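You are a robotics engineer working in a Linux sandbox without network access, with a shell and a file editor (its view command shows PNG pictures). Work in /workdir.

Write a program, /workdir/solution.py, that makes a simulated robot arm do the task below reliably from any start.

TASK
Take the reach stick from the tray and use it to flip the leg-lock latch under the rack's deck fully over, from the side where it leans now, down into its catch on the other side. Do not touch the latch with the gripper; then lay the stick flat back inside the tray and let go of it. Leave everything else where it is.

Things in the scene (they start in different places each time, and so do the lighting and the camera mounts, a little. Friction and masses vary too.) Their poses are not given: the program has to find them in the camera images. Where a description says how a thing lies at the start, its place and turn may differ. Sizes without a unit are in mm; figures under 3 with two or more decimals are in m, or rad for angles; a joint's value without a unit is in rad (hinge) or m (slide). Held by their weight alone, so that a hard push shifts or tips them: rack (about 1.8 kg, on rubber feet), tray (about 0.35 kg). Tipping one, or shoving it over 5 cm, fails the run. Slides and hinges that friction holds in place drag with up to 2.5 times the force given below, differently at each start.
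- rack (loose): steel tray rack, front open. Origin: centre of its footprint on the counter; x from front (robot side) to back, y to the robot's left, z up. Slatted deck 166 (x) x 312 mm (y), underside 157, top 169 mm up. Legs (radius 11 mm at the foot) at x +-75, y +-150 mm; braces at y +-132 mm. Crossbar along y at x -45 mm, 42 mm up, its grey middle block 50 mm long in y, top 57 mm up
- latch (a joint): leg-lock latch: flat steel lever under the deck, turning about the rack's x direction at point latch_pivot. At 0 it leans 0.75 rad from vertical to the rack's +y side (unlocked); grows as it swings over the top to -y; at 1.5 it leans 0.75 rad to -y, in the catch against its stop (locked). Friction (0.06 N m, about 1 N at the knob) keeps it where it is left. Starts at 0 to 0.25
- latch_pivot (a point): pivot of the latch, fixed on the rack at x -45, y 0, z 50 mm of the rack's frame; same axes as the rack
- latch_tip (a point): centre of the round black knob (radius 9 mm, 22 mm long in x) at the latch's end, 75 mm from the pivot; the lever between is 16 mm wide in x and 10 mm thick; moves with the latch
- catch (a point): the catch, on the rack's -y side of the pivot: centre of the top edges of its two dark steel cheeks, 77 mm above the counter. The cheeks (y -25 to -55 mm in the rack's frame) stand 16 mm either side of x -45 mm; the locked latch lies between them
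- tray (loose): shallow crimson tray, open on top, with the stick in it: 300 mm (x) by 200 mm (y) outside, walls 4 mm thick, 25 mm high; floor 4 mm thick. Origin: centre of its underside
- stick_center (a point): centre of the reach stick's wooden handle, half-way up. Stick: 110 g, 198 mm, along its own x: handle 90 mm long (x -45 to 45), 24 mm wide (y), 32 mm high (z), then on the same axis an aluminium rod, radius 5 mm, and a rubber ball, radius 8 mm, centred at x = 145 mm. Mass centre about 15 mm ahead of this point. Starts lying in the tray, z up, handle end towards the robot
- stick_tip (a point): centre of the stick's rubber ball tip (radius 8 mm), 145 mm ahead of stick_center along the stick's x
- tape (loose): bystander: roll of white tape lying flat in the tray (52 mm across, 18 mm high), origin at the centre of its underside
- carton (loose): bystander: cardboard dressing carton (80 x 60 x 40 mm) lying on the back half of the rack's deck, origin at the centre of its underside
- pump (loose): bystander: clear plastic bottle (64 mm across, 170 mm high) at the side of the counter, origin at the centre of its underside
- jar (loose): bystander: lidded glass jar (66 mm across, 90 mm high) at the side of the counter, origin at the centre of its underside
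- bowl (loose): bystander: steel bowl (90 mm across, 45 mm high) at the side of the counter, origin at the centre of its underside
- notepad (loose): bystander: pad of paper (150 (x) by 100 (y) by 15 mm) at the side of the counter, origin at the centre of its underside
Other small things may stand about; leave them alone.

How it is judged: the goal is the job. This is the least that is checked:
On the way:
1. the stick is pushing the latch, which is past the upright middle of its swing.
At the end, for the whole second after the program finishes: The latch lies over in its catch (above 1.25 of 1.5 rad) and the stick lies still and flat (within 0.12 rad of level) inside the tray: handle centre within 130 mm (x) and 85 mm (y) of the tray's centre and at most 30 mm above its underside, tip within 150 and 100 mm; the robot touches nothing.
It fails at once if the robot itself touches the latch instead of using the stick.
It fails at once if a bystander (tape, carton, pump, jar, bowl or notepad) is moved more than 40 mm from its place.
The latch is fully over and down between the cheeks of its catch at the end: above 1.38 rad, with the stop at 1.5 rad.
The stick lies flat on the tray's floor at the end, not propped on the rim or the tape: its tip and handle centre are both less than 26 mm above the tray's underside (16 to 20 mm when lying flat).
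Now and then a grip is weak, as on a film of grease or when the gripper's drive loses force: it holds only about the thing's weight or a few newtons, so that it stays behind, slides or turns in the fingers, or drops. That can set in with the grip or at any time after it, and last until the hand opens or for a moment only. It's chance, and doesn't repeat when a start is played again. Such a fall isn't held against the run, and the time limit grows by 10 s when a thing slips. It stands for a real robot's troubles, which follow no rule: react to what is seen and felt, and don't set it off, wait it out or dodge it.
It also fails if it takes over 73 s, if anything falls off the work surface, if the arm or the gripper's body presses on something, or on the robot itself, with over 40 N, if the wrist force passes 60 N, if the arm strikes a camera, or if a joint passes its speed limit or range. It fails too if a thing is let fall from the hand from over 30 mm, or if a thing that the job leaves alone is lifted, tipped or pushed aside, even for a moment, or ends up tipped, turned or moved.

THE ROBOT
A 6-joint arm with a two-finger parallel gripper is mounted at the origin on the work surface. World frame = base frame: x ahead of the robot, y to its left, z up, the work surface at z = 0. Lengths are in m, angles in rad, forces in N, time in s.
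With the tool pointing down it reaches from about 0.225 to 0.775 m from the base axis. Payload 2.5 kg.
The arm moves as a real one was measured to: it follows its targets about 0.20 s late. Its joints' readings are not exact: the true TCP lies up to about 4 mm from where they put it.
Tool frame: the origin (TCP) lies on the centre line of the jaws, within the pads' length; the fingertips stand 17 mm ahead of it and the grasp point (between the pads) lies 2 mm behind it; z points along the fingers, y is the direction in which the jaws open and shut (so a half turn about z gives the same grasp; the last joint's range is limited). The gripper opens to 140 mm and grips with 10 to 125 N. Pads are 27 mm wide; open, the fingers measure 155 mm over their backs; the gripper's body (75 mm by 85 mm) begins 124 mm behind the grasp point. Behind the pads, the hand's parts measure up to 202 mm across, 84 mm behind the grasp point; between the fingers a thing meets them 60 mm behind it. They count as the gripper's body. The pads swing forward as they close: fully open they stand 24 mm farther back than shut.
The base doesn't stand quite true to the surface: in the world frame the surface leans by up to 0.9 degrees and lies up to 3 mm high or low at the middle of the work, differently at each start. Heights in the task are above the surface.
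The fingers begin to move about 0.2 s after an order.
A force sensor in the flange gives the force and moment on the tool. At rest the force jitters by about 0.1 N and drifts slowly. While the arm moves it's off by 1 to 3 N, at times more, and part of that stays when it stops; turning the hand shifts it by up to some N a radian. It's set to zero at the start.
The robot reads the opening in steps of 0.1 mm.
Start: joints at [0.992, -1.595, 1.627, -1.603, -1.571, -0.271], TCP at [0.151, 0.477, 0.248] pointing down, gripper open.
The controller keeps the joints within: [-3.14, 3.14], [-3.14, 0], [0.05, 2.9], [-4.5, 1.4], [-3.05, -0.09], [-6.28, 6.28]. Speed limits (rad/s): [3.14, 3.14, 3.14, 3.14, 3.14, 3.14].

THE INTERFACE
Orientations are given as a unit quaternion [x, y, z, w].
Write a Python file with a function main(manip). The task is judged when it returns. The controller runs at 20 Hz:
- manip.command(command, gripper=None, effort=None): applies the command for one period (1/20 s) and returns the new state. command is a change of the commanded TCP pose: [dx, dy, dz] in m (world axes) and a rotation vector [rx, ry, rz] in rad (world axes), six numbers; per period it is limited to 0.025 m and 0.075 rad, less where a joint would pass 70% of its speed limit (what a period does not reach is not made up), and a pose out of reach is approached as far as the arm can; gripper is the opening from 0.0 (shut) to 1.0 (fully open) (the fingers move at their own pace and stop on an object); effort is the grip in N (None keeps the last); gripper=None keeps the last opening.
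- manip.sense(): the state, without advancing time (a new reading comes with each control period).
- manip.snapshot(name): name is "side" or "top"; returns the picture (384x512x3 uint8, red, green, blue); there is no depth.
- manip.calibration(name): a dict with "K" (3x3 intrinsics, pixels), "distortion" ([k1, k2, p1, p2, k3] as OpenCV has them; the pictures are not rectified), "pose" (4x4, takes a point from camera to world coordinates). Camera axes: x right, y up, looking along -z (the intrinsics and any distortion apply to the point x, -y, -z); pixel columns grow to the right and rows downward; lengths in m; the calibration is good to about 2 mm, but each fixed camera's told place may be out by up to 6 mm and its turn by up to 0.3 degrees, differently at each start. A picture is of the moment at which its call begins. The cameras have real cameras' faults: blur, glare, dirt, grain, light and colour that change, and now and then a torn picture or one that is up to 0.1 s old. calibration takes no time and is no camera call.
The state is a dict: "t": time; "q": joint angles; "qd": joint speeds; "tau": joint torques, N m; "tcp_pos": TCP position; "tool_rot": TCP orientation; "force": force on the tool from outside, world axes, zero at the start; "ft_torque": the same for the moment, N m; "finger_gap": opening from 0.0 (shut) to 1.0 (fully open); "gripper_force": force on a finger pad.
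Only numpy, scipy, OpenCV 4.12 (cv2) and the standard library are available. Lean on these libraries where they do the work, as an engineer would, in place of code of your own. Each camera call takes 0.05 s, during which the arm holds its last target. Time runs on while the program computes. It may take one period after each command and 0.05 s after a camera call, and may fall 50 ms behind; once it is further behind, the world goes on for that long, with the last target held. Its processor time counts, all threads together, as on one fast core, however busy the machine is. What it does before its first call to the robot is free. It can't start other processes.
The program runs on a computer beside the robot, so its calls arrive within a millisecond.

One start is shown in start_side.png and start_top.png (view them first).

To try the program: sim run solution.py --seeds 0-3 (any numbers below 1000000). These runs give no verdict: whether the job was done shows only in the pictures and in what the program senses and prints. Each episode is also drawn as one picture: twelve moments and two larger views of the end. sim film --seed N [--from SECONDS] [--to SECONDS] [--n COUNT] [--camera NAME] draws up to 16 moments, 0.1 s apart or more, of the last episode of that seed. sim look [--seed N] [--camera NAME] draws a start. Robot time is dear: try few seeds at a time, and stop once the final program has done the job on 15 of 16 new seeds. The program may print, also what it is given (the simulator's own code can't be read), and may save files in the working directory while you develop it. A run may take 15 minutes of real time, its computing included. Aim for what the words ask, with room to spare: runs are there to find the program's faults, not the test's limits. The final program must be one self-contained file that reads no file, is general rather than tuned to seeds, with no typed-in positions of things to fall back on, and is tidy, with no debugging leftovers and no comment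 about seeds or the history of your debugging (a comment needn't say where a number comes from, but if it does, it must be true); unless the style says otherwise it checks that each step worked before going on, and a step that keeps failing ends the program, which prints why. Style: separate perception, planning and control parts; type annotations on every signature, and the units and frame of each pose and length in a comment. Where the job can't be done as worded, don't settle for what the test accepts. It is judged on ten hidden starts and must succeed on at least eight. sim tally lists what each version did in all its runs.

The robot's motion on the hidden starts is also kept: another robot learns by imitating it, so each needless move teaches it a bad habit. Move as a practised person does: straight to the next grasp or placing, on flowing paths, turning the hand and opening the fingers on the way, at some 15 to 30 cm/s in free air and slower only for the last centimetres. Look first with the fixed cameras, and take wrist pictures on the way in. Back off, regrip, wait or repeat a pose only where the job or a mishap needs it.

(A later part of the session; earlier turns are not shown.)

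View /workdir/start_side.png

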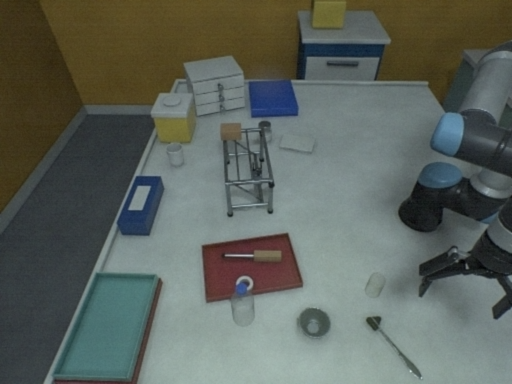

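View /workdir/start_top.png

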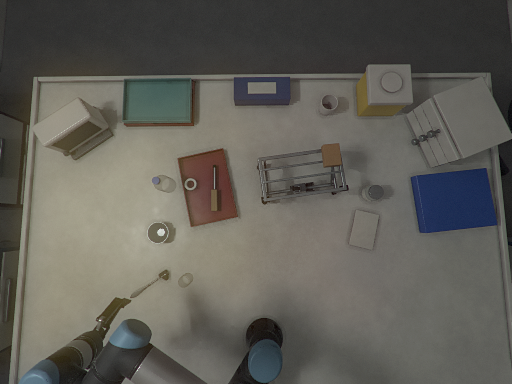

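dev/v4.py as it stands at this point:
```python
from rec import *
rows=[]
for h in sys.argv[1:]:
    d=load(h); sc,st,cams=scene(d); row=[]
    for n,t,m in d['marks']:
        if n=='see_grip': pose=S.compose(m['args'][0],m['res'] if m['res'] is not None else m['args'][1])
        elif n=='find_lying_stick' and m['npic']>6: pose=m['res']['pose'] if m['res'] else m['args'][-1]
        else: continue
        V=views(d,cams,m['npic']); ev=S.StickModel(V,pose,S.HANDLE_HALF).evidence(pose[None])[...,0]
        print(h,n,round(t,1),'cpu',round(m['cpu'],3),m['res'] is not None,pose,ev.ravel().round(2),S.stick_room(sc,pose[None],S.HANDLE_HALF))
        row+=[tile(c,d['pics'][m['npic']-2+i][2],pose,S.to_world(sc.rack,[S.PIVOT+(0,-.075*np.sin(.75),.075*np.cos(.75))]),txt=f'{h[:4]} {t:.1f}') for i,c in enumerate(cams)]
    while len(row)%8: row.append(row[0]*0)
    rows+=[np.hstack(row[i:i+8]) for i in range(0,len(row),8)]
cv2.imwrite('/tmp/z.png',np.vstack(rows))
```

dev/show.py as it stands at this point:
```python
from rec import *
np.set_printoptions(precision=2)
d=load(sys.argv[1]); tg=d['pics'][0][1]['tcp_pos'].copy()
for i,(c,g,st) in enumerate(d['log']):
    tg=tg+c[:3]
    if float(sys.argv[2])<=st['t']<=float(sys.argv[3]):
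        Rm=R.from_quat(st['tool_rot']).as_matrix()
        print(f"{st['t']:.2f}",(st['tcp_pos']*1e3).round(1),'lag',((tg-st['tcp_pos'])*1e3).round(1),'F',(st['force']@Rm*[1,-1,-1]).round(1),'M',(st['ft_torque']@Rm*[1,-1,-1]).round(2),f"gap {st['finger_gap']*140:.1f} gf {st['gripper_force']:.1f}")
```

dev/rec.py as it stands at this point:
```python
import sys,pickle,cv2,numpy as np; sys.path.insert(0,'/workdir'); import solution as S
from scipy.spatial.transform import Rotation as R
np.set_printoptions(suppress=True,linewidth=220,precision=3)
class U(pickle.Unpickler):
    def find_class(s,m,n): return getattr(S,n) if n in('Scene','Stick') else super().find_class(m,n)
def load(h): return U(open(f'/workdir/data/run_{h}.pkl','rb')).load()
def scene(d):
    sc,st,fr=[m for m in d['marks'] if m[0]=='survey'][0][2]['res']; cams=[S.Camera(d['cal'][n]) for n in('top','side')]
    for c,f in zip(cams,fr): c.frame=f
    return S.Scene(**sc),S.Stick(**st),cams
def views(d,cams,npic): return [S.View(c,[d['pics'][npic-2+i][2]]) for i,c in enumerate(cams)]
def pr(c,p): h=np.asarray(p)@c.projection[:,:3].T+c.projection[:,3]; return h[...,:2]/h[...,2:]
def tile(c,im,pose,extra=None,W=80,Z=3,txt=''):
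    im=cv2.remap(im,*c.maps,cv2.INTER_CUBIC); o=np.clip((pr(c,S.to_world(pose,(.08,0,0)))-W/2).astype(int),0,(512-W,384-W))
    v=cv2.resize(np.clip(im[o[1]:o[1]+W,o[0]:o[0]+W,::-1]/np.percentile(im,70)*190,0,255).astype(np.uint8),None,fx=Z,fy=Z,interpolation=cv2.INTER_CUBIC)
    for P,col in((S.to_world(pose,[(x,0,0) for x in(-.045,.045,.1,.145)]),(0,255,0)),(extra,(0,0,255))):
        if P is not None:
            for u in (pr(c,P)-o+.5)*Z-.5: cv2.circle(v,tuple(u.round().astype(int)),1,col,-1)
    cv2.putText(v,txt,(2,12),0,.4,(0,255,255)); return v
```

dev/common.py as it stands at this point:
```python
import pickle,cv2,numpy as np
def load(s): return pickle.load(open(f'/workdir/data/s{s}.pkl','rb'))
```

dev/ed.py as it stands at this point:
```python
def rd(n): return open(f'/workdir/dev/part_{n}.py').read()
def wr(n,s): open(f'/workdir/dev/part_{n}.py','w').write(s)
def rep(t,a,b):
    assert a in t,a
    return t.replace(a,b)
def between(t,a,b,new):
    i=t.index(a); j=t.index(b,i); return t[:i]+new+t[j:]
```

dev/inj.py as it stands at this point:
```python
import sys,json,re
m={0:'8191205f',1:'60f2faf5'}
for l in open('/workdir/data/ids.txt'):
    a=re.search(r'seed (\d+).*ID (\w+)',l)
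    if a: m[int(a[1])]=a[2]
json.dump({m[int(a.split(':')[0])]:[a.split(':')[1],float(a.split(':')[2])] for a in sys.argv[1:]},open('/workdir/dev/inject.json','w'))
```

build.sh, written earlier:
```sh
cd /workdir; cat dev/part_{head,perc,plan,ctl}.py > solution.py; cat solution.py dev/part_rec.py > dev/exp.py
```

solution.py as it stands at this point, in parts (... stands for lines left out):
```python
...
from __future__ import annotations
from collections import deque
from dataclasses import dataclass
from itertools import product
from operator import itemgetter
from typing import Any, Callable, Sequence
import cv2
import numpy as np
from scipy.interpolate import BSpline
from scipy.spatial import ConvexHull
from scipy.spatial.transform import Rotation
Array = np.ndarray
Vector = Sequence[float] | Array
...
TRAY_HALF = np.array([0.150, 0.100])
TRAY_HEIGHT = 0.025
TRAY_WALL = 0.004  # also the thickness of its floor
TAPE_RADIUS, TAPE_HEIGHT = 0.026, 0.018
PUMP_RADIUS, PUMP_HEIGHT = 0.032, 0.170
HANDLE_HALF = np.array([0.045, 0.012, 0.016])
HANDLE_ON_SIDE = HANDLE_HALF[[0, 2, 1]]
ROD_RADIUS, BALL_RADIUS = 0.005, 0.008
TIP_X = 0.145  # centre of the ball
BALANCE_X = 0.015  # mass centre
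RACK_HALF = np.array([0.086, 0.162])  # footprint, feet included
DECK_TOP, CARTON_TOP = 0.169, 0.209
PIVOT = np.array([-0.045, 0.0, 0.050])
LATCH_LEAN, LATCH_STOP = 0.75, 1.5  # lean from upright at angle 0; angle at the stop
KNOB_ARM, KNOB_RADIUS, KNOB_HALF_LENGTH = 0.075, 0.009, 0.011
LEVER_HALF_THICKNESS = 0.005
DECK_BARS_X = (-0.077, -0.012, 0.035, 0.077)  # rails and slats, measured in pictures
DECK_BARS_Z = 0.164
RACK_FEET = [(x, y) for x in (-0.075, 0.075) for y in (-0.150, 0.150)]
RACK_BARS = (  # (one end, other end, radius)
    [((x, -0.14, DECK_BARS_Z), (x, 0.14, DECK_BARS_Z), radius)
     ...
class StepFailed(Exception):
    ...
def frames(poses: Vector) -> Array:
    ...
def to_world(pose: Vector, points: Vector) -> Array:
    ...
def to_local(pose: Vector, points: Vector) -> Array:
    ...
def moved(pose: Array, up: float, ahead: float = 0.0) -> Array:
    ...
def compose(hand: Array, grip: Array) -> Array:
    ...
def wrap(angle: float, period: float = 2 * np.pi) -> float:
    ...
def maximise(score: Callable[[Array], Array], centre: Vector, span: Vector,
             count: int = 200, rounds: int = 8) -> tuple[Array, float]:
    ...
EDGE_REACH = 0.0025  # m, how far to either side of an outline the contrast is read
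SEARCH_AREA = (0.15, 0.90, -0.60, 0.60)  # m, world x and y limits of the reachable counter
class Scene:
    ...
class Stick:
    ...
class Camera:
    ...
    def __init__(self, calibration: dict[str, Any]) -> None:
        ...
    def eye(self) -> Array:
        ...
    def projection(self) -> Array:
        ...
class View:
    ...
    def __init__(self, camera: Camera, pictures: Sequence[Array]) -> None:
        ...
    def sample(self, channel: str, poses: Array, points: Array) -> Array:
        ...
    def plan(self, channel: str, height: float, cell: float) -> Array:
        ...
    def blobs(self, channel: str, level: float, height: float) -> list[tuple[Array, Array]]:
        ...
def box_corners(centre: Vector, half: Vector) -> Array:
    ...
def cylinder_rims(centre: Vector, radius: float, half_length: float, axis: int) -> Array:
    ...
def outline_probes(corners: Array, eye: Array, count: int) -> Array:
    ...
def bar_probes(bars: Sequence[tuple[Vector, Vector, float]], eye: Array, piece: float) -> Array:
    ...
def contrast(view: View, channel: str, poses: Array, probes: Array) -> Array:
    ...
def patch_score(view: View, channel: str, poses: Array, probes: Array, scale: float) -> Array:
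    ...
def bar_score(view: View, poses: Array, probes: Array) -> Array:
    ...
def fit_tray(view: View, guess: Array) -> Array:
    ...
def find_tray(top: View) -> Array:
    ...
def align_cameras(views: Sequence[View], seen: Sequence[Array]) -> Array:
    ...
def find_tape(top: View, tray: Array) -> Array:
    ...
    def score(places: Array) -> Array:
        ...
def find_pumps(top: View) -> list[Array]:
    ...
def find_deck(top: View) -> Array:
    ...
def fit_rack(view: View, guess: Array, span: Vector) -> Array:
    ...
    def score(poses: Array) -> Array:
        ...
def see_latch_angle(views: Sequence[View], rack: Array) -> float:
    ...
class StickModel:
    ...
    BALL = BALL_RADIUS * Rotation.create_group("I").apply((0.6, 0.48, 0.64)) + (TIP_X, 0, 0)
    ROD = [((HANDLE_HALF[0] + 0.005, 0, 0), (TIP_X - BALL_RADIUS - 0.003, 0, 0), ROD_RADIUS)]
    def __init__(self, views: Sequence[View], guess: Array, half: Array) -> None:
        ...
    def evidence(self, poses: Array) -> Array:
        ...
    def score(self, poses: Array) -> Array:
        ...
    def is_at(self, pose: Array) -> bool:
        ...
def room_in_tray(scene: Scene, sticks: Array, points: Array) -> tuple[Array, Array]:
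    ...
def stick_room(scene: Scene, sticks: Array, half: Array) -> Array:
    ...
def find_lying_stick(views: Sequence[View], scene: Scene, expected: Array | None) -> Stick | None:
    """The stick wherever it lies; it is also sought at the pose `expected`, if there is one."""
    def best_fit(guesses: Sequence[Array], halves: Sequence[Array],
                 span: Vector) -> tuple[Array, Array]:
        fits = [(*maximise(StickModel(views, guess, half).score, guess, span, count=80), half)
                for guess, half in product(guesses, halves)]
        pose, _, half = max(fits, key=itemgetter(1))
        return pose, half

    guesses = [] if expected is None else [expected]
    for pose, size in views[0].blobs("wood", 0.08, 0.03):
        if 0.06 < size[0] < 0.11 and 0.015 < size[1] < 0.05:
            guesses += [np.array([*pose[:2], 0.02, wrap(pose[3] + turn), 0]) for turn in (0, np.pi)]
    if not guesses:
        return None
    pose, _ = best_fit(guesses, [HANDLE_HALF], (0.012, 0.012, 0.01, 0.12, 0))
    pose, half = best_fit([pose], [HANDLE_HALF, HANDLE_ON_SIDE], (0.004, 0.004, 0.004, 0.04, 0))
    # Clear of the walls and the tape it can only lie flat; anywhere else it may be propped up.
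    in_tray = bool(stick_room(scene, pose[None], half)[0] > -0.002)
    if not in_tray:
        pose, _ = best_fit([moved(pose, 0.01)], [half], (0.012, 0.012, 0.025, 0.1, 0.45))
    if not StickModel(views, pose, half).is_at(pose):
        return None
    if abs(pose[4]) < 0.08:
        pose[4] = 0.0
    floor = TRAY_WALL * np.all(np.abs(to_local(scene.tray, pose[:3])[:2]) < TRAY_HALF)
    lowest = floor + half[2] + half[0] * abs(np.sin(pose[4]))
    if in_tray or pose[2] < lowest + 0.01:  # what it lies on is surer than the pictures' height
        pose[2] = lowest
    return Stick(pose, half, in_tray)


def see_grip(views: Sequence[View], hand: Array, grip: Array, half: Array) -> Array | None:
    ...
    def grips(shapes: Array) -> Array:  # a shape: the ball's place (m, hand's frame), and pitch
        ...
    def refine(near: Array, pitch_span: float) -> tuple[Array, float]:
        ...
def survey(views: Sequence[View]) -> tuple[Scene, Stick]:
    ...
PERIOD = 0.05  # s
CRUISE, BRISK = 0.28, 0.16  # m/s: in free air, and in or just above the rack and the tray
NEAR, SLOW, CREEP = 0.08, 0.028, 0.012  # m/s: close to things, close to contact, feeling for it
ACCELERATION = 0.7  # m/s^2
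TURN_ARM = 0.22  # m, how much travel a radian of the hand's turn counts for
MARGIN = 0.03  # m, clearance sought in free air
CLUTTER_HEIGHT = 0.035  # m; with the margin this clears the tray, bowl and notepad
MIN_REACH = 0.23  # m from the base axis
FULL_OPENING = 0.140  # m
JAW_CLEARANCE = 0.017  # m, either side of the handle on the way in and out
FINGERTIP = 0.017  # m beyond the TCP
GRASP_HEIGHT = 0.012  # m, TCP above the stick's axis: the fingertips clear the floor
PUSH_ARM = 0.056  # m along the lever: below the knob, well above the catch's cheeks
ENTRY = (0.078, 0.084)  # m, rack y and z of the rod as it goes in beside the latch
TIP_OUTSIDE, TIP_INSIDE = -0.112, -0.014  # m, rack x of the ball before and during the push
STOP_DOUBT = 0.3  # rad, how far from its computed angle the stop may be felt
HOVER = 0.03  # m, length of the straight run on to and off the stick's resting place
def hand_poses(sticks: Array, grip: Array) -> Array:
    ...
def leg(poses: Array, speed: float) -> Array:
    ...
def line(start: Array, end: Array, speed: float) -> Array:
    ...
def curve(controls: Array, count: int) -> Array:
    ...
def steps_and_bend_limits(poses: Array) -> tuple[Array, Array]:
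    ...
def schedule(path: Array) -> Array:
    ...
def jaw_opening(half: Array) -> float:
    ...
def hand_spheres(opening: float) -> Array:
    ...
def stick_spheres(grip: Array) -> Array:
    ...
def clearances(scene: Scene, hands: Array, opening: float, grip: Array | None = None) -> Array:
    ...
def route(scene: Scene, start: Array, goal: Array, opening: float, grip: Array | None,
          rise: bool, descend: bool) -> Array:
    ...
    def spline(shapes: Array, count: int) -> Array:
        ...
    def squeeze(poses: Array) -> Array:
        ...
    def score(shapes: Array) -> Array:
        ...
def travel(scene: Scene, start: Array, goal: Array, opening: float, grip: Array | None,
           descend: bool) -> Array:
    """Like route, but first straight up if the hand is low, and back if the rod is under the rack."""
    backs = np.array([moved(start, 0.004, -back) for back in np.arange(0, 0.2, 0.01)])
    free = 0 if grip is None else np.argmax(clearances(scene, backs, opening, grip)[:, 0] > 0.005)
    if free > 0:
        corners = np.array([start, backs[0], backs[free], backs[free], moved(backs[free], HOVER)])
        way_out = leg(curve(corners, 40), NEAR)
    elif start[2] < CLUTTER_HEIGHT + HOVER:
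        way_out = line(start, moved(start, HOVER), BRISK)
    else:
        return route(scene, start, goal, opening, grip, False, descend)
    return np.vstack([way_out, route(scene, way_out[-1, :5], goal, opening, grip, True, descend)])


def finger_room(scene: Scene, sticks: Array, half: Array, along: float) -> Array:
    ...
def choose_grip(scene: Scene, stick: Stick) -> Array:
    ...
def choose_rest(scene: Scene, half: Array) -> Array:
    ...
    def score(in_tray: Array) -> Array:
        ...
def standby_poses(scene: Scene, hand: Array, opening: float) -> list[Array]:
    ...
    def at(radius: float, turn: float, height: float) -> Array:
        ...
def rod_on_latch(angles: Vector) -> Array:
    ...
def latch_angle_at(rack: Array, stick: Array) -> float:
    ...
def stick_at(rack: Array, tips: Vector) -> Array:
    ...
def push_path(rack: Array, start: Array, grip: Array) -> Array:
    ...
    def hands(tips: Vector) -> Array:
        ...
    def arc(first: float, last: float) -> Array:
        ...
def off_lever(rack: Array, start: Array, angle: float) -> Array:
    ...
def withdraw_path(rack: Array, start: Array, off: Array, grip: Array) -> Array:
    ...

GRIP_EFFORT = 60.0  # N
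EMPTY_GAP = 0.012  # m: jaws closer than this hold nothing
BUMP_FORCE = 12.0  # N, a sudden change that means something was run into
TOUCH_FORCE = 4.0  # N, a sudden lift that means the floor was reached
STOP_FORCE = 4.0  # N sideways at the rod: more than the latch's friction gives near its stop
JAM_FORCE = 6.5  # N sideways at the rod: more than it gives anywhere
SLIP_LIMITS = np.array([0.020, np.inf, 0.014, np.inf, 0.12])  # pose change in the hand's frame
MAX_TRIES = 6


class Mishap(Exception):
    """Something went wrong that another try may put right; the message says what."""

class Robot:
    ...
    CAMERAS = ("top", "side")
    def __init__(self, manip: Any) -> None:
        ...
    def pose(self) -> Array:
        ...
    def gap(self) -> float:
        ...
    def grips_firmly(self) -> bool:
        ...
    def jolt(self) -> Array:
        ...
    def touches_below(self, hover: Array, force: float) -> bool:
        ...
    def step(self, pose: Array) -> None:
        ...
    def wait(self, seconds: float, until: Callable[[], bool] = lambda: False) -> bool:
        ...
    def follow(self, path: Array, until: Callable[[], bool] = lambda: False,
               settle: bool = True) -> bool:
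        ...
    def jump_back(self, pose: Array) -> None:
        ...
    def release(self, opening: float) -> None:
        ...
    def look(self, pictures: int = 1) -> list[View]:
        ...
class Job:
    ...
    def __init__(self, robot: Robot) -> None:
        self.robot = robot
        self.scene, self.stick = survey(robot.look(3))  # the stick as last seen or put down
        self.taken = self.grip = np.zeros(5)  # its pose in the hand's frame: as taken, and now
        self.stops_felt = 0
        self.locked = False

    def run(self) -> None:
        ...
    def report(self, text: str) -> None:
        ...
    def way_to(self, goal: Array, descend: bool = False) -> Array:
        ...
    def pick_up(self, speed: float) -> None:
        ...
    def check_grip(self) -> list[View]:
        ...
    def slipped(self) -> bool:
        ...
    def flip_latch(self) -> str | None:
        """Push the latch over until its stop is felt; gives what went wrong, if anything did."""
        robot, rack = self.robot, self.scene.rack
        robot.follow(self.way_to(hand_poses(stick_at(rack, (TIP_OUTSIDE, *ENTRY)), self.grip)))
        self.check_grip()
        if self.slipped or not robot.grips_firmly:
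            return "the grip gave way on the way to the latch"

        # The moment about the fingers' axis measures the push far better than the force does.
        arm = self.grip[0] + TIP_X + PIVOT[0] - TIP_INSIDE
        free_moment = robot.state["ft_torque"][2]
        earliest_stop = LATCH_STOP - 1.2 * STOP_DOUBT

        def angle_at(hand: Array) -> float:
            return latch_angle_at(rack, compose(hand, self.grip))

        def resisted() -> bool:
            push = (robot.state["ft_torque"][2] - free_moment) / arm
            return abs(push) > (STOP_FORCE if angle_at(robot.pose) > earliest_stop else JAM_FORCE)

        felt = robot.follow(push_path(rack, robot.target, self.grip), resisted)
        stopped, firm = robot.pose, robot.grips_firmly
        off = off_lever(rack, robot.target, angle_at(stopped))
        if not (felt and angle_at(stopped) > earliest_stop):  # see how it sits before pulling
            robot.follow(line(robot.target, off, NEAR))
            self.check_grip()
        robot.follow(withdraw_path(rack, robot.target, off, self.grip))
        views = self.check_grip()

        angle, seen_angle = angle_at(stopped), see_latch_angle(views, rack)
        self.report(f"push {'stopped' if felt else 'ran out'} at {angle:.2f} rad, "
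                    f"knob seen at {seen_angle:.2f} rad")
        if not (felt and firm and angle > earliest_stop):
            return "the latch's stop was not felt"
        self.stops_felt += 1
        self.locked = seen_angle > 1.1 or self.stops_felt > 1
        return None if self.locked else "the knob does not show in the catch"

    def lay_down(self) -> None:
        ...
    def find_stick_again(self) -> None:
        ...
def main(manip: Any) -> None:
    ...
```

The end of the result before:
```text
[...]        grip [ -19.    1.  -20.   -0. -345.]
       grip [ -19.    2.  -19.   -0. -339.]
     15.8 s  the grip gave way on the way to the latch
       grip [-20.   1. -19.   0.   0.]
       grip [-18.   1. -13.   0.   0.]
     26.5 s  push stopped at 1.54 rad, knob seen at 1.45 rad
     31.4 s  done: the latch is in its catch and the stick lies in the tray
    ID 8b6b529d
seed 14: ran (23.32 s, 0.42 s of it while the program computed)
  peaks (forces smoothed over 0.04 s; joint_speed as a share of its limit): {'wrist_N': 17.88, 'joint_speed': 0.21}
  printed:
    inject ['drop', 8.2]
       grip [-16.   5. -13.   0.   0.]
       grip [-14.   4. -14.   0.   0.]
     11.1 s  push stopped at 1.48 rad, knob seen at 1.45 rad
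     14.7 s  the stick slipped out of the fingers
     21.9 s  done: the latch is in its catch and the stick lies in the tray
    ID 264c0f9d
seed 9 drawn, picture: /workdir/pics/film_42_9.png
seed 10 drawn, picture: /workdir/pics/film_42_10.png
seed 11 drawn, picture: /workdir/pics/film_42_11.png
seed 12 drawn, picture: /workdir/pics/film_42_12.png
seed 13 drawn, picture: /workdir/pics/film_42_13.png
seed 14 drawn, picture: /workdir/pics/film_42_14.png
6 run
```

```bash
cd /workdir/dev; python3 v4.py 31ba8b72 bbb037ac 264c0f9d 8b6b529d; python3 show.py 31ba8b72 12.2 14.2; cd ..; sim film --seed 11 --from 8 --to 15 --n 12 --camera side
```

View /tmp/z.png

View /workdir/pics/film_42_11.png

```text
31ba8b72 see_grip 6.9 cpu 0.081 True [ 0.324 -0.167  0.084 -0.234  0.   ] [0.34 0.92 1.2  0.92 0.78 1.01] [-0.257]
31ba8b72 find_lying_stick 10.7 cpu 0.106 True [ 0.39  -0.242  0.032 -0.225 -0.359] [1.23 0.39 0.8  0.64 0.21 0.41] [-0.31]
bbb037ac find_lying_stick 7.5 cpu 0.115 True [ 0.464  0.01   0.034 -0.333  0.   ] [1.95 1.28 1.1  0.72 0.87 0.85] [-0.099]
bbb037ac see_grip 11.8 cpu 0.075 True [ 0.431 -0.11   0.069 -0.293 -0.156] [0.25 0.5  1.3  0.82 0.51 0.9 ] [-0.163]
bbb037ac see_grip 12.2 cpu 0.078 True [ 0.431 -0.11   0.069 -0.292 -0.168] [0.35 0.66 1.34 0.81 0.45 0.87] [-0.163]
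bbb037ac find_lying_stick 17.9 cpu 0.091 True [ 0.586  0.069  0.02  -0.207  0.   ] [2.04 1.29 0.95 1.04 1.05 0.57] [0.021]
bbb037ac see_grip 22.6 cpu 0.079 True [ 0.429 -0.106  0.084 -0.292  0.   ] [0.3  0.81 1.33 0.74 0.29 0.93] [-0.165]
bbb037ac see_grip 27.5 cpu 0.098 True [ 0.399 -0.215  0.105 -0.292 -0.   ] [1.12 0.38 1.3  0.69 0.36 0.84] [-0.223]
bbb037ac find_lying_stick 32.5 cpu 0.088 True [ 0.585  0.067  0.02  -0.107  0.   ] [2.06 1.28 0.98 1.02 1.06 0.62] [0.031]
264c0f9d see_grip 6.6 cpu 0.085 True [ 0.422 -0.095  0.084 -0.222  0.   ] [-0.04  0.64  1.1   0.56  0.47  0.99] [-0.197]
264c0f9d see_grip 11.1 cpu 0.077 True [ 0.403 -0.198  0.107 -0.222 -0.   ] [0.8  0.59 1.11 0.53 0.48 1.  ] [-0.295]
264c0f9d find_lying_stick 14.8 cpu 0.106 True [ 0.527  0.085  0.035 -0.347  0.   ] [1.49 0.74 1.26 0.95 0.48 1.04] [-0.052]
264c0f9d find_lying_stick 22.0 cpu 0.097 True [ 0.596  0.163  0.016 -0.281  0.   ] [1.64 1.18 0.79 1.14 1.32 0.42] [0.023]
8b6b529d see_grip 8.5 cpu 0.078 True [ 0.342  0.297  0.076  0.024 -0.344] [0.8  0.87 1.3  0.87 0.95 1.31] [-0.338]
8b6b529d see_grip 8.9 cpu 0.079 True [ 0.343  0.298  0.077  0.025 -0.339] [0.76 0.85 1.24 0.86 0.92 1.3 ] [-0.338]
8b6b529d find_lying_stick 15.8 cpu 0.096 True [ 0.576 -0.156  0.02  -0.016  0.   ] [1.67 1.46 0.83 1.01 1.27 0.55] [0.032]
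8b6b529d see_grip 21.7 cpu 0.112 True [0.342 0.297 0.084 0.025 0.   ] [0.78 0.65 1.2  0.87 0.62 0.96] [-0.34]
8b6b529d see_grip 26.6 cpu 0.074 True [ 0.352  0.194  0.105  0.025 -0.   ] [0.72 0.64 1.25 0.8  0.54 1.21] [-0.292]
8b6b529d find_lying_stick 31.5 cpu 0.088 True [ 0.575 -0.156  0.02  -0.008  0.   ] [1.81 1.4  0.76 1.   1.26 0.51] [0.032]
12.24 [ 394.  -242.6   63.6] lag [ 1.9 -0.4 -5. ] F [-4.1  1.9  0.9] M [-0.01  0.66  0.02] gap 58.0 gf 0.0
12.29 [ 394.5 -242.7   62.3] lag [ 1.8 -0.4 -5. ] F [-4.2  1.8  0.9] M [0.01 0.67 0.03] gap 58.0 gf 0.0
12.34 [ 395.  -242.8   61. ] lag [ 1.8 -0.4 -5. ] F [-4.3  1.6  0.8] M [0.   0.66 0.03] gap 58.0 gf 0.0
12.39 [ 395.4 -242.9   59.7] lag [ 1.8 -0.4 -5. ] F [-4.   1.7  0.8] M [0.   0.67 0.03] gap 58.0 gf 0.0
12.44 [ 395.9 -243.    58.4] lag [ 1.8 -0.4 -5. ] F [-4.   2.2  0.9] M [-0.    0.68  0.02] gap 58.0 gf 0.0
12.49 [ 396.4 -243.2   57.1] lag [ 1.8 -0.4 -5. ] F [-4.3  1.7  1.2] M [0.01 0.65 0.04] gap 58.0 gf 0.0
12.54 [ 396.9 -243.3   55.8] lag [ 1.8 -0.4 -5. ] F [-4.2  1.7  1.3] M [0.   0.68 0.03] gap 58.0 gf 0.0
12.59 [ 397.3 -243.4   54.5] lag [ 1.8 -0.4 -4.8] F [-3.8  1.9  1.1] M [0.   0.68 0.03] gap 58.0 gf 0.0
12.64 [ 397.8 -243.5   53.2] lag [ 1.5 -0.3 -4.2] F [-4.4  1.8  0.8] M [0.   0.67 0.02] gap 58.0 gf 0.0
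12.69 [ 398.2 -243.6   52. ] lag [ 1.3 -0.3 -3.7] F [-4.4  1.5  0.2] M [-0.    0.69  0.02] gap 58.0 gf 0.0
12.74 [ 398.6 -243.7   50.9] lag [ 1.  -0.2 -2.6] F [-4.1  1.9  0.5] M [0.   0.68 0.04] gap 58.0 gf 0.0
12.79 [ 398.9 -243.7   50. ] lag [ 0.7 -0.2 -1.7] F [-3.9  1.9  0.6] M [0.02 0.67 0.03] gap 58.0 gf 0.0
12.84 [ 399.2 -243.8   49.4] lag [ 0.4 -0.1 -1.1] F [-4.3  2.1  0.7] M [0.01 0.67 0.02] gap 58.0 gf 0.0
12.89 [ 399.3 -243.8   49. ] lag [ 0.3 -0.1 -0.7] F [-4.   2.1  0.9] M [0.01 0.67 0.03] gap 58.0 gf 0.0
12.94 [ 399.4 -243.8   48.7] lag [ 0.2 -0.1 -0.4] F [-4.5  2.   0.7] M [0.01 0.67 0.04] gap 58.0 gf 0.0
12.99 [ 399.5 -243.8   48.6] lag [ 0.1 -0.  -0.3] F [-4.3  2.   0.5] M [-0.01  0.67  0.04] gap 58.0 gf 0.0
13.04 [ 399.5 -243.8   48.5] lag [ 0.1 -0.  -0.2] F [-4.2  2.1  0.8] M [0.01 0.67 0.03] gap 58.0 gf 0.0
13.09 [ 399.5 -243.8   48.4] lag [ 0.  -0.  -0.1] F [-4.2  2.3  0.8] M [0.   0.67 0.03] gap 48.1 gf 0.0
13.14 [ 399.6 -243.9   48.4] lag [ 0. -0. -0.] F [-4.4  2.3  0.9] M [0.01 0.68 0.03] gap 35.6 gf 0.0
13.19 [ 399.8 -244.1   48.7] lag [-0.2  0.3 -0.4] F [-2.7  1.5  6.1] M [-0.11  0.26  0.1 ] gap 28.0 gf 59.7
13.24 [ 399.8 -244.2   48.8] lag [-0.9  0.5  0.1] F [-3.3  1.8  5.9] M [-0.06  0.33  0.05] gap 28.0 gf 59.6
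13.29 [ 399.7 -244.2   48.8] lag [-3.3  1.1  0.1] F [-2.6  1.4  4.1] M [-0.14  0.14  0.03] gap 28.0 gf 59.4
13.34 [ 399.3 -244.    48.8] lag [-6.6  1.7 -0.5] F [-3.   2.1  2. ] M [-0.02  0.31  0.01] gap 28.0 gf 59.3
13.39 [ 398.2 -243.7   48.8] lag [-9.2  2.2 -1.4] F [-3.   2.1  1.2] M [0.02 0.46 0.03] gap 28.0 gf 59.3
13.44 [ 396.3 -243.2   48.5] lag [-11.    2.6  -2.3] F [-2.7  2.1  0.9] M [0.02 0.47 0.02] gap 28.0 gf 59.3
13.49 [ 393.9 -242.7   48.2] lag [-12.3   2.9  -3.1] F [-1.9  1.6  2.9] M [0.06 0.29 0.01] gap 28.0 gf 59.4
13.54 [ 391.1 -242.1   47.8] lag [-13.1   3.2  -3.9] F [-0.7  2.   5.5] M [ 0.08 -0.08  0.  ] gap 28.0 gf 59.6
13.59 [ 388.2 -241.7   47.3] lag [-13.8   3.6  -4.7] F [ 2.4  2.  10.4] M [ 0.18 -1.15 -0.03] gap 28.0 gf 60.0
13.64 [ 385.4 -241.3   47.1] lag [-14.7   4.1  -5.8] F [ 7.1  2.2 15.5] M [ 0.24 -2.6  -0.02] gap 28.0 gf 60.5
13.69 [ 382.5 -241.    46.8] lag [ 1.9  0.6 -1.8] F [11.3  2.3 22.5] M [ 0.33 -4.08 -0.03] gap 28.0 gf 61.1
13.74 [ 381.  -241.    46.7] lag [17.2 -2.7  2. ] F [ 8.6  3.  28.8] M [ 0.62 -3.32 -0.08] gap 28.0 gf 61.5
13.79 [ 382.2 -241.5   46.8] lag [16.  -2.2  2. ] F [-4.8  2.1 32.6] M [0.07 0.88 0.02] gap 28.0 gf 61.6
13.84 [ 385.8 -242.2   47.2] lag [12.4 -1.5  1.5] F [-3.6  1.4 12.9] M [-0.08  0.8  -0.01] gap 28.0 gf 60.0
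13.89 [ 389.6 -242.5   47.5] lag [ 8.6 -1.1  1.2] F [-3.   2.1  6.2] M [0.03 0.72 0.04] gap 28.0 gf 59.5
13.94 [ 392.5 -242.9   47.9] lag [ 5.7 -0.8  0.9] F [-3.5  2.   4.3] M [0.02 0.69 0.02] gap 28.0 gf 59.3
13.99 [ 394.6 -243.1   48.2] lag [ 3.6 -0.5  0.6] F [-3.7  1.9  3.1] M [0.02 0.72 0.02] gap 28.0 gf 59.1
14.04 [ 395.9 -243.3   48.4] lag [ 2.3 -0.4  0.4] F [-4.4  2.3  2.5] M [0.   0.76 0.02] gap 28.0 gf 59.1
14.09 [ 396.8 -243.4   48.5] lag [ 1.4 -0.2  0.3] F [-4.6  2.1  1.9] M [0.   0.77 0.04] gap 28.0 gf 59.0
14.14 [ 397.3 -243.5   48.6] lag [ 0.9 -0.1  0.1] F [-4.7  1.9  1.6] M [0.03 0.77 0.01] gap 28.0 gf 59.0
14.19 [ 397.6 -243.6   48.7] lag [-0.1  0.1  0.6] F [-4.6  1.8  1.5] M [0.02 0.78 0.03] gap 28.0 gf 59.0
picture: /workdir/pics/part_0_11.png
```

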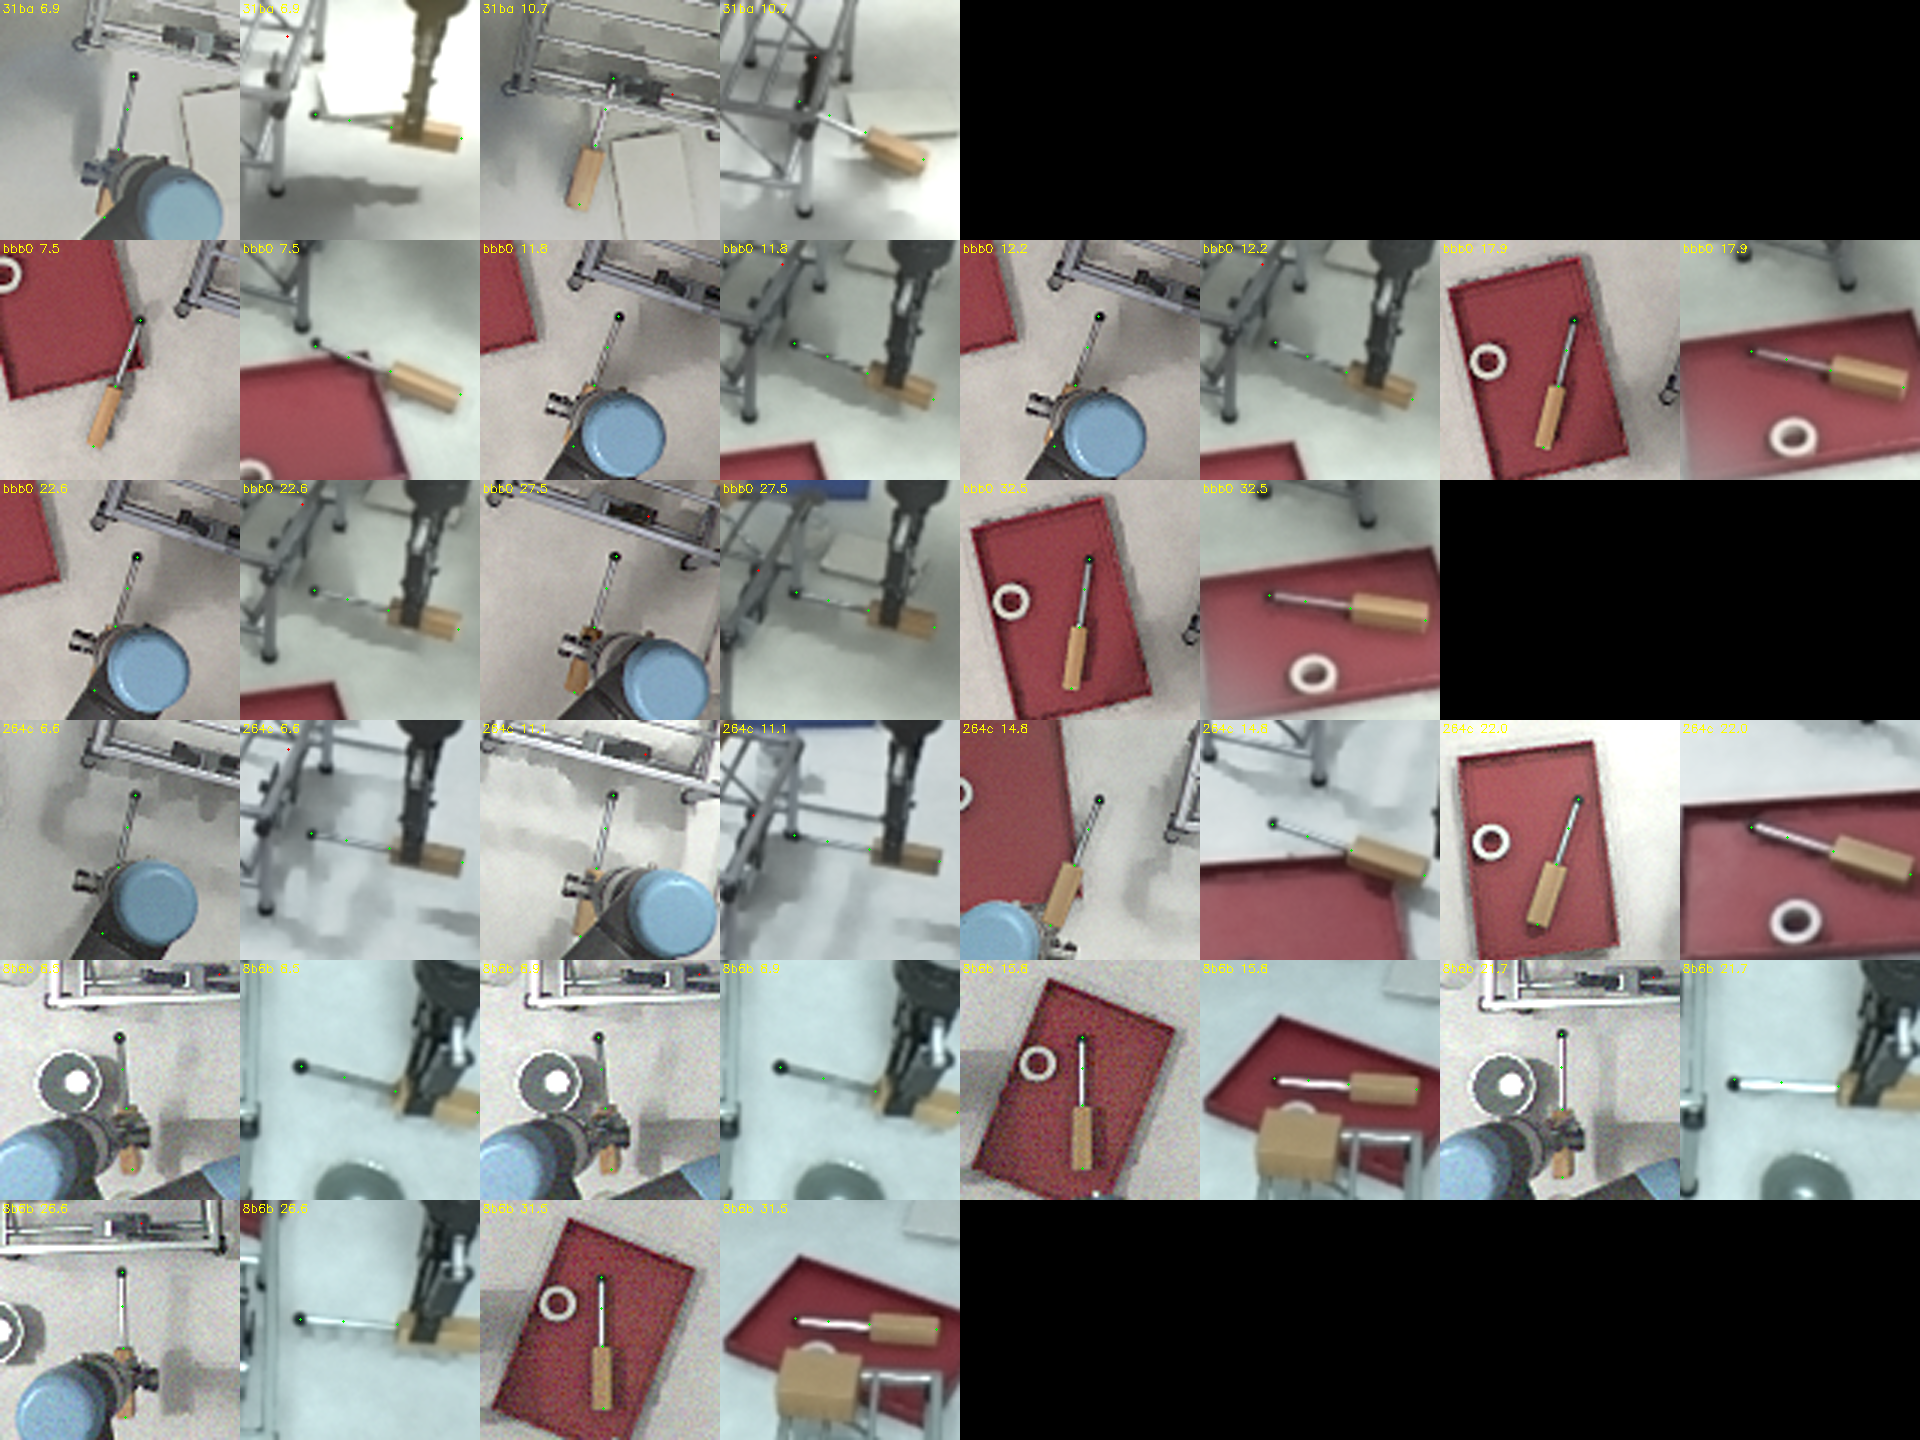

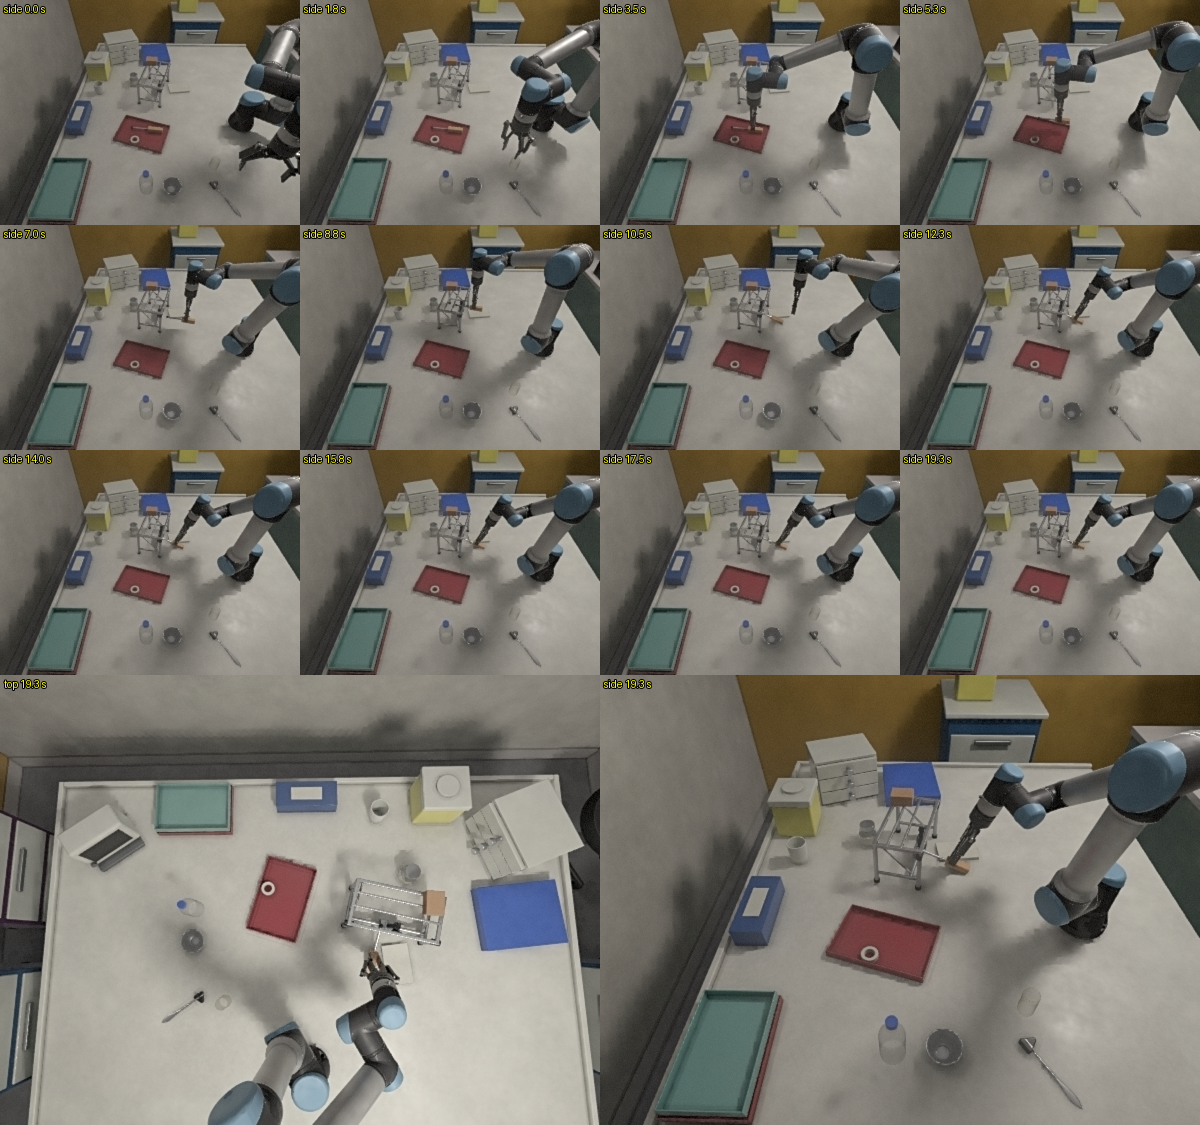

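```bash
cd /workdir/dev; cat > t7.py <<'E'
from rec import *
import common
D=[]
for sd in range(24):
    d=common.load(sd); cams=[S.Camera(d['cal'][n]) for n in('top','side')]; V=[S.View(c,d[n]) for c,n in zip(cams,('top','side'))]
    sc,st=S.survey(V); rgb=[]
    for c,n in zip(cams,('top','side')):
        p=cv2.remap(d[n][0].astype(np.float32),*c.maps,cv2.INTER_CUBIC); rgb.append(cv2.GaussianBlur(p/np.median(p[100:300:4,130:400:4].reshape(-1,3),axis=0),(3,3),.5))
    D.append((V,st.pose,rgb))
H=[]
for h in '613c0f48 697dd45a 566dabf8 094d47ba df00c093 c49157cd 8d68312b 1d4cca56 df72adfa a19c57d7 d681d9c6 31ba8b72 264c0f9d'.split():
    d=load(h); sc,st,cams=scene(d); m=[m for n,t,m in d['marks'] if n=='see_grip'][0]; rgb=[]
    for i,c in enumerate(cams):
        p=cv2.remap(d['pics'][m['npic']-2+i][2].astype(np.float32),*c.maps,cv2.INTER_CUBIC); rgb.append(cv2.GaussianBlur(p/np.median(p[100:300:4,130:400:4].reshape(-1,3),axis=0),(3,3),.5))
    H.append((views(d,cams,m['npic']),S.compose(*m['args'][:2]),rgb))
for k in(.4,.15,.05):
  for cap in (9,.15):
    for nm,X in(('tray',D),('hand',H)):
        E=[]
        for V,p,rgb in X:
            for v,q in zip(V,rgb):
                r,g,b=cv2.split(q); v.channels['wood']=np.minimum(np.maximum(np.minimum(g,r)-b,0)/(np.maximum((r+g+b)/3,0)+k),cap*(1.4/(1+k))).astype(np.float32)
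            f=S.maximise(S.StickModel(V,p,S.HANDLE_HALF).score,p,(.012,.012,.02,.03,.2),count=200)[0]; E.append([(f[2]-p[2])*1e3,f[4]*1e3,(S.to_world(f,(.145,0,0))[2]-p[2])*1e3])
        print(k,cap,nm,'z,pitch,tipz median',np.median(E,0).round(1),'sd',np.std(E,0).round(1))
E
OPENBLAS_NUM_THREADS=1 python3 t7.py
```

```text
0.4 9 tray z,pitch,tipz median [ 3.2 21.4  0.2] sd [ 4.6 41.2  5.5]
0.4 9 hand z,pitch,tipz median [-3.  16.2 -5.6] sd [ 5.3 21.   4.1]
0.4 0.15 tray z,pitch,tipz median [ 3.  23.8  0.3] sd [ 4.4 38.5  5.5]
0.4 0.15 hand z,pitch,tipz median [-2.9 18.4 -5.6] sd [ 5.4 20.3  3.8]
0.15 9 tray z,pitch,tipz median [ 3.6 27.1  0.6] sd [ 4.8 42.6  5.7]
0.15 9 hand z,pitch,tipz median [-2.9 22.1 -5.6] sd [ 5.4 21.7  4.1]
0.15 0.15 tray z,pitch,tipz median [ 3.5 24.9  0.6] sd [ 4.7 40.7  5.6]
0.15 0.15 hand z,pitch,tipz median [-3.9 21.6 -6. ] sd [ 5.4 21.5  4.1]
0.05 9 tray z,pitch,tipz median [ 3.5 26.6  0.2] sd [ 4.8 44.2  5.8]
0.05 9 hand z,pitch,tipz median [-3.4 15.2 -5.6] sd [ 5.3 21.3  4.2]
0.05 0.15 tray z,pitch,tipz median [ 3.3 25.5  0.5] sd [ 4.8 42.9  5.7]
0.05 0.15 hand z,pitch,tipz median [-3.7 14.4 -5.4] sd [ 5.3 20.9  4. ]
```

```bash
cd /workdir/dev; python3 - <<'E'
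from ed import *
s=rd('perc')
s=rep(s,'''    if in_tray or pose[2] < lowest + 0.01:  # what it lies on is surer than the pictures' height
        pose[2] = lowest
''','''    # The pictures' height is rough, and too deep a grasp is felt whereas too shallow a one is not.
    pose[2] = lowest if in_tray else max(lowest, pose[2] - 0.007)
''')
wr('perc',s)
p=rd('plan')
p=rep(p,"    backs = np.array([moved(start, 0.004, -back) for back in np.arange(0, 0.2, 0.01)])\n",
'''    back = -frames(start)[:3, 0]
    back[2] = max(back[2], 0)  # never down into the counter
    backs = start + np.pad(np.outer(np.arange(0, 0.2, 0.01), back) + (0, 0, 0.006), ((0, 0), (0, 2)))
''')
p=rep(p,"corners = np.array([start, backs[0], backs[free], backs[free], moved(backs[free], HOVER)])","corners = np.array([start, *backs[[0, 0, free, free]], moved(backs[free], HOVER)])")
wr('plan',p)
c=rd('ctl')
c=rep(c,"0.014, np.inf, 0.12]","0.016, np.inf, 0.12]")
c=rep(c,"        self.stops_felt = 0\n","        self.slips_seen = self.stops_felt = 0\n")
c=between(c,"        robot.follow(self.way_to(hand_poses(stick_at","        # The moment",'''        before = hand_poses(stick_at(rack, (TIP_OUTSIDE, *ENTRY)), self.grip)
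        if robot.follow(self.way_to(before), lambda: not robot.grips_firmly):
            return "the fingers lost their force"
        self.check_grip()
        self.slips_seen += self.slipped
        if self.slipped and self.slips_seen == 1:  # a second time, work with it as it sits
            return "the stick has moved in the fingers"

''')
c=rep(c,"            return abs(push) > (STOP_FORCE if angle_at(robot.pose) > earliest_stop else JAM_FORCE)","            limit = STOP_FORCE if angle_at(robot.pose) > earliest_stop else JAM_FORCE\n            return abs(push) > limit or not robot.grips_firmly")
wr('ctl',c)
E
bash build.sh; python3 inj.py 11:drop:4.2 15:drop:3.0 16:drop:7.6 17:drop:0.65; cd ..; sim run dev/exp.py --seeds 11; sim run dev/exp.py --seeds 15-17
```

```text
seed 11: ran (26.32 s, 0.57 s of it while the program computed)
  peaks (forces smoothed over 0.04 s; joint_speed as a share of its limit): {'wrist_N': 18.02, 'joint_speed': 0.34}
  printed:
    inject ['drop', 4.2]
       grip [-14.   1. -13.   0.   0.]
     10.6 s  the stick slipped out of the fingers
       grip [-23.  -2. -22.   0.   0.]
       grip [-21.  -1. -24.   0.   0.]
     19.8 s  push stopped at 1.35 rad, knob seen at 1.45 rad
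     24.9 s  done: the latch is in its catch and the stick lies in the tray
    ID 31ba8b72
seed 11 drawn, picture: /workdir/pics/film_43_11.png
1 run
seed 15: ran (26.65 s, 0.55 s of it while the program computed)
  peaks (forces smoothed over 0.04 s; joint_speed as a share of its limit): {'wrist_N': 12.57, 'joint_speed': 0.22}
  printed:
    inject ['drop', 3.0]
       grip [-17.   9. -15.   0.   0.]
      9.6 s  the stick slipped out of the fingers
       grip [-13.   5. -13.   0.   0.]
       grip [-13.   6. -14.   0.   0.]
     20.6 s  push stopped at 1.67 rad, knob seen at 1.50 rad
     25.3 s  done: the latch is in its catch and the stick lies in the tray
    ID 82d3bec8
seed 16: ran (23.24 s, 0.49 s of it while the program computed)
  peaks (forces smoothed over 0.04 s; joint_speed as a share of its limit): {'wrist_N': 21.21, 'joint_speed': 0.24}
  printed:
    inject ['drop', 7.6]
       grip [-17.  -2. -10.   0.   0.]
       grip [-16.  -0. -12.   0.   0.]
     12.5 s  push stopped at 1.51 rad, knob seen at 1.50 rad
     14.2 s  the stick slipped out of the fingers
     21.8 s  done: the latch is in its catch and the stick lies in the tray
    ID b5943123
seed 17: ran (22.74 s, 0.44 s of it while the program computed)
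  peaks (forces smoothed over 0.04 s; joint_speed as a share of its limit): {'wrist_N': 15.55, 'joint_speed': 0.23}
  printed:
    inject ['drop', 0.65]
      6.8 s  the stick slipped out of the fingers
       grip [-16.   0. -14.   0.   0.]
       grip [-15.   1. -11.   0.   0.]
     16.5 s  push stopped at 1.60 rad, knob seen at 1.50 rad
     21.4 s  done: the latch is in its catch and the stick lies in the tray
    ID d0baf730
seed 15 drawn, picture: /workdir/pics/film_46_15.png
seed 16 drawn, picture: /workdir/pics/film_46_16.png
seed 17 drawn, picture: /workdir/pics/film_46_17.png
3 run
```

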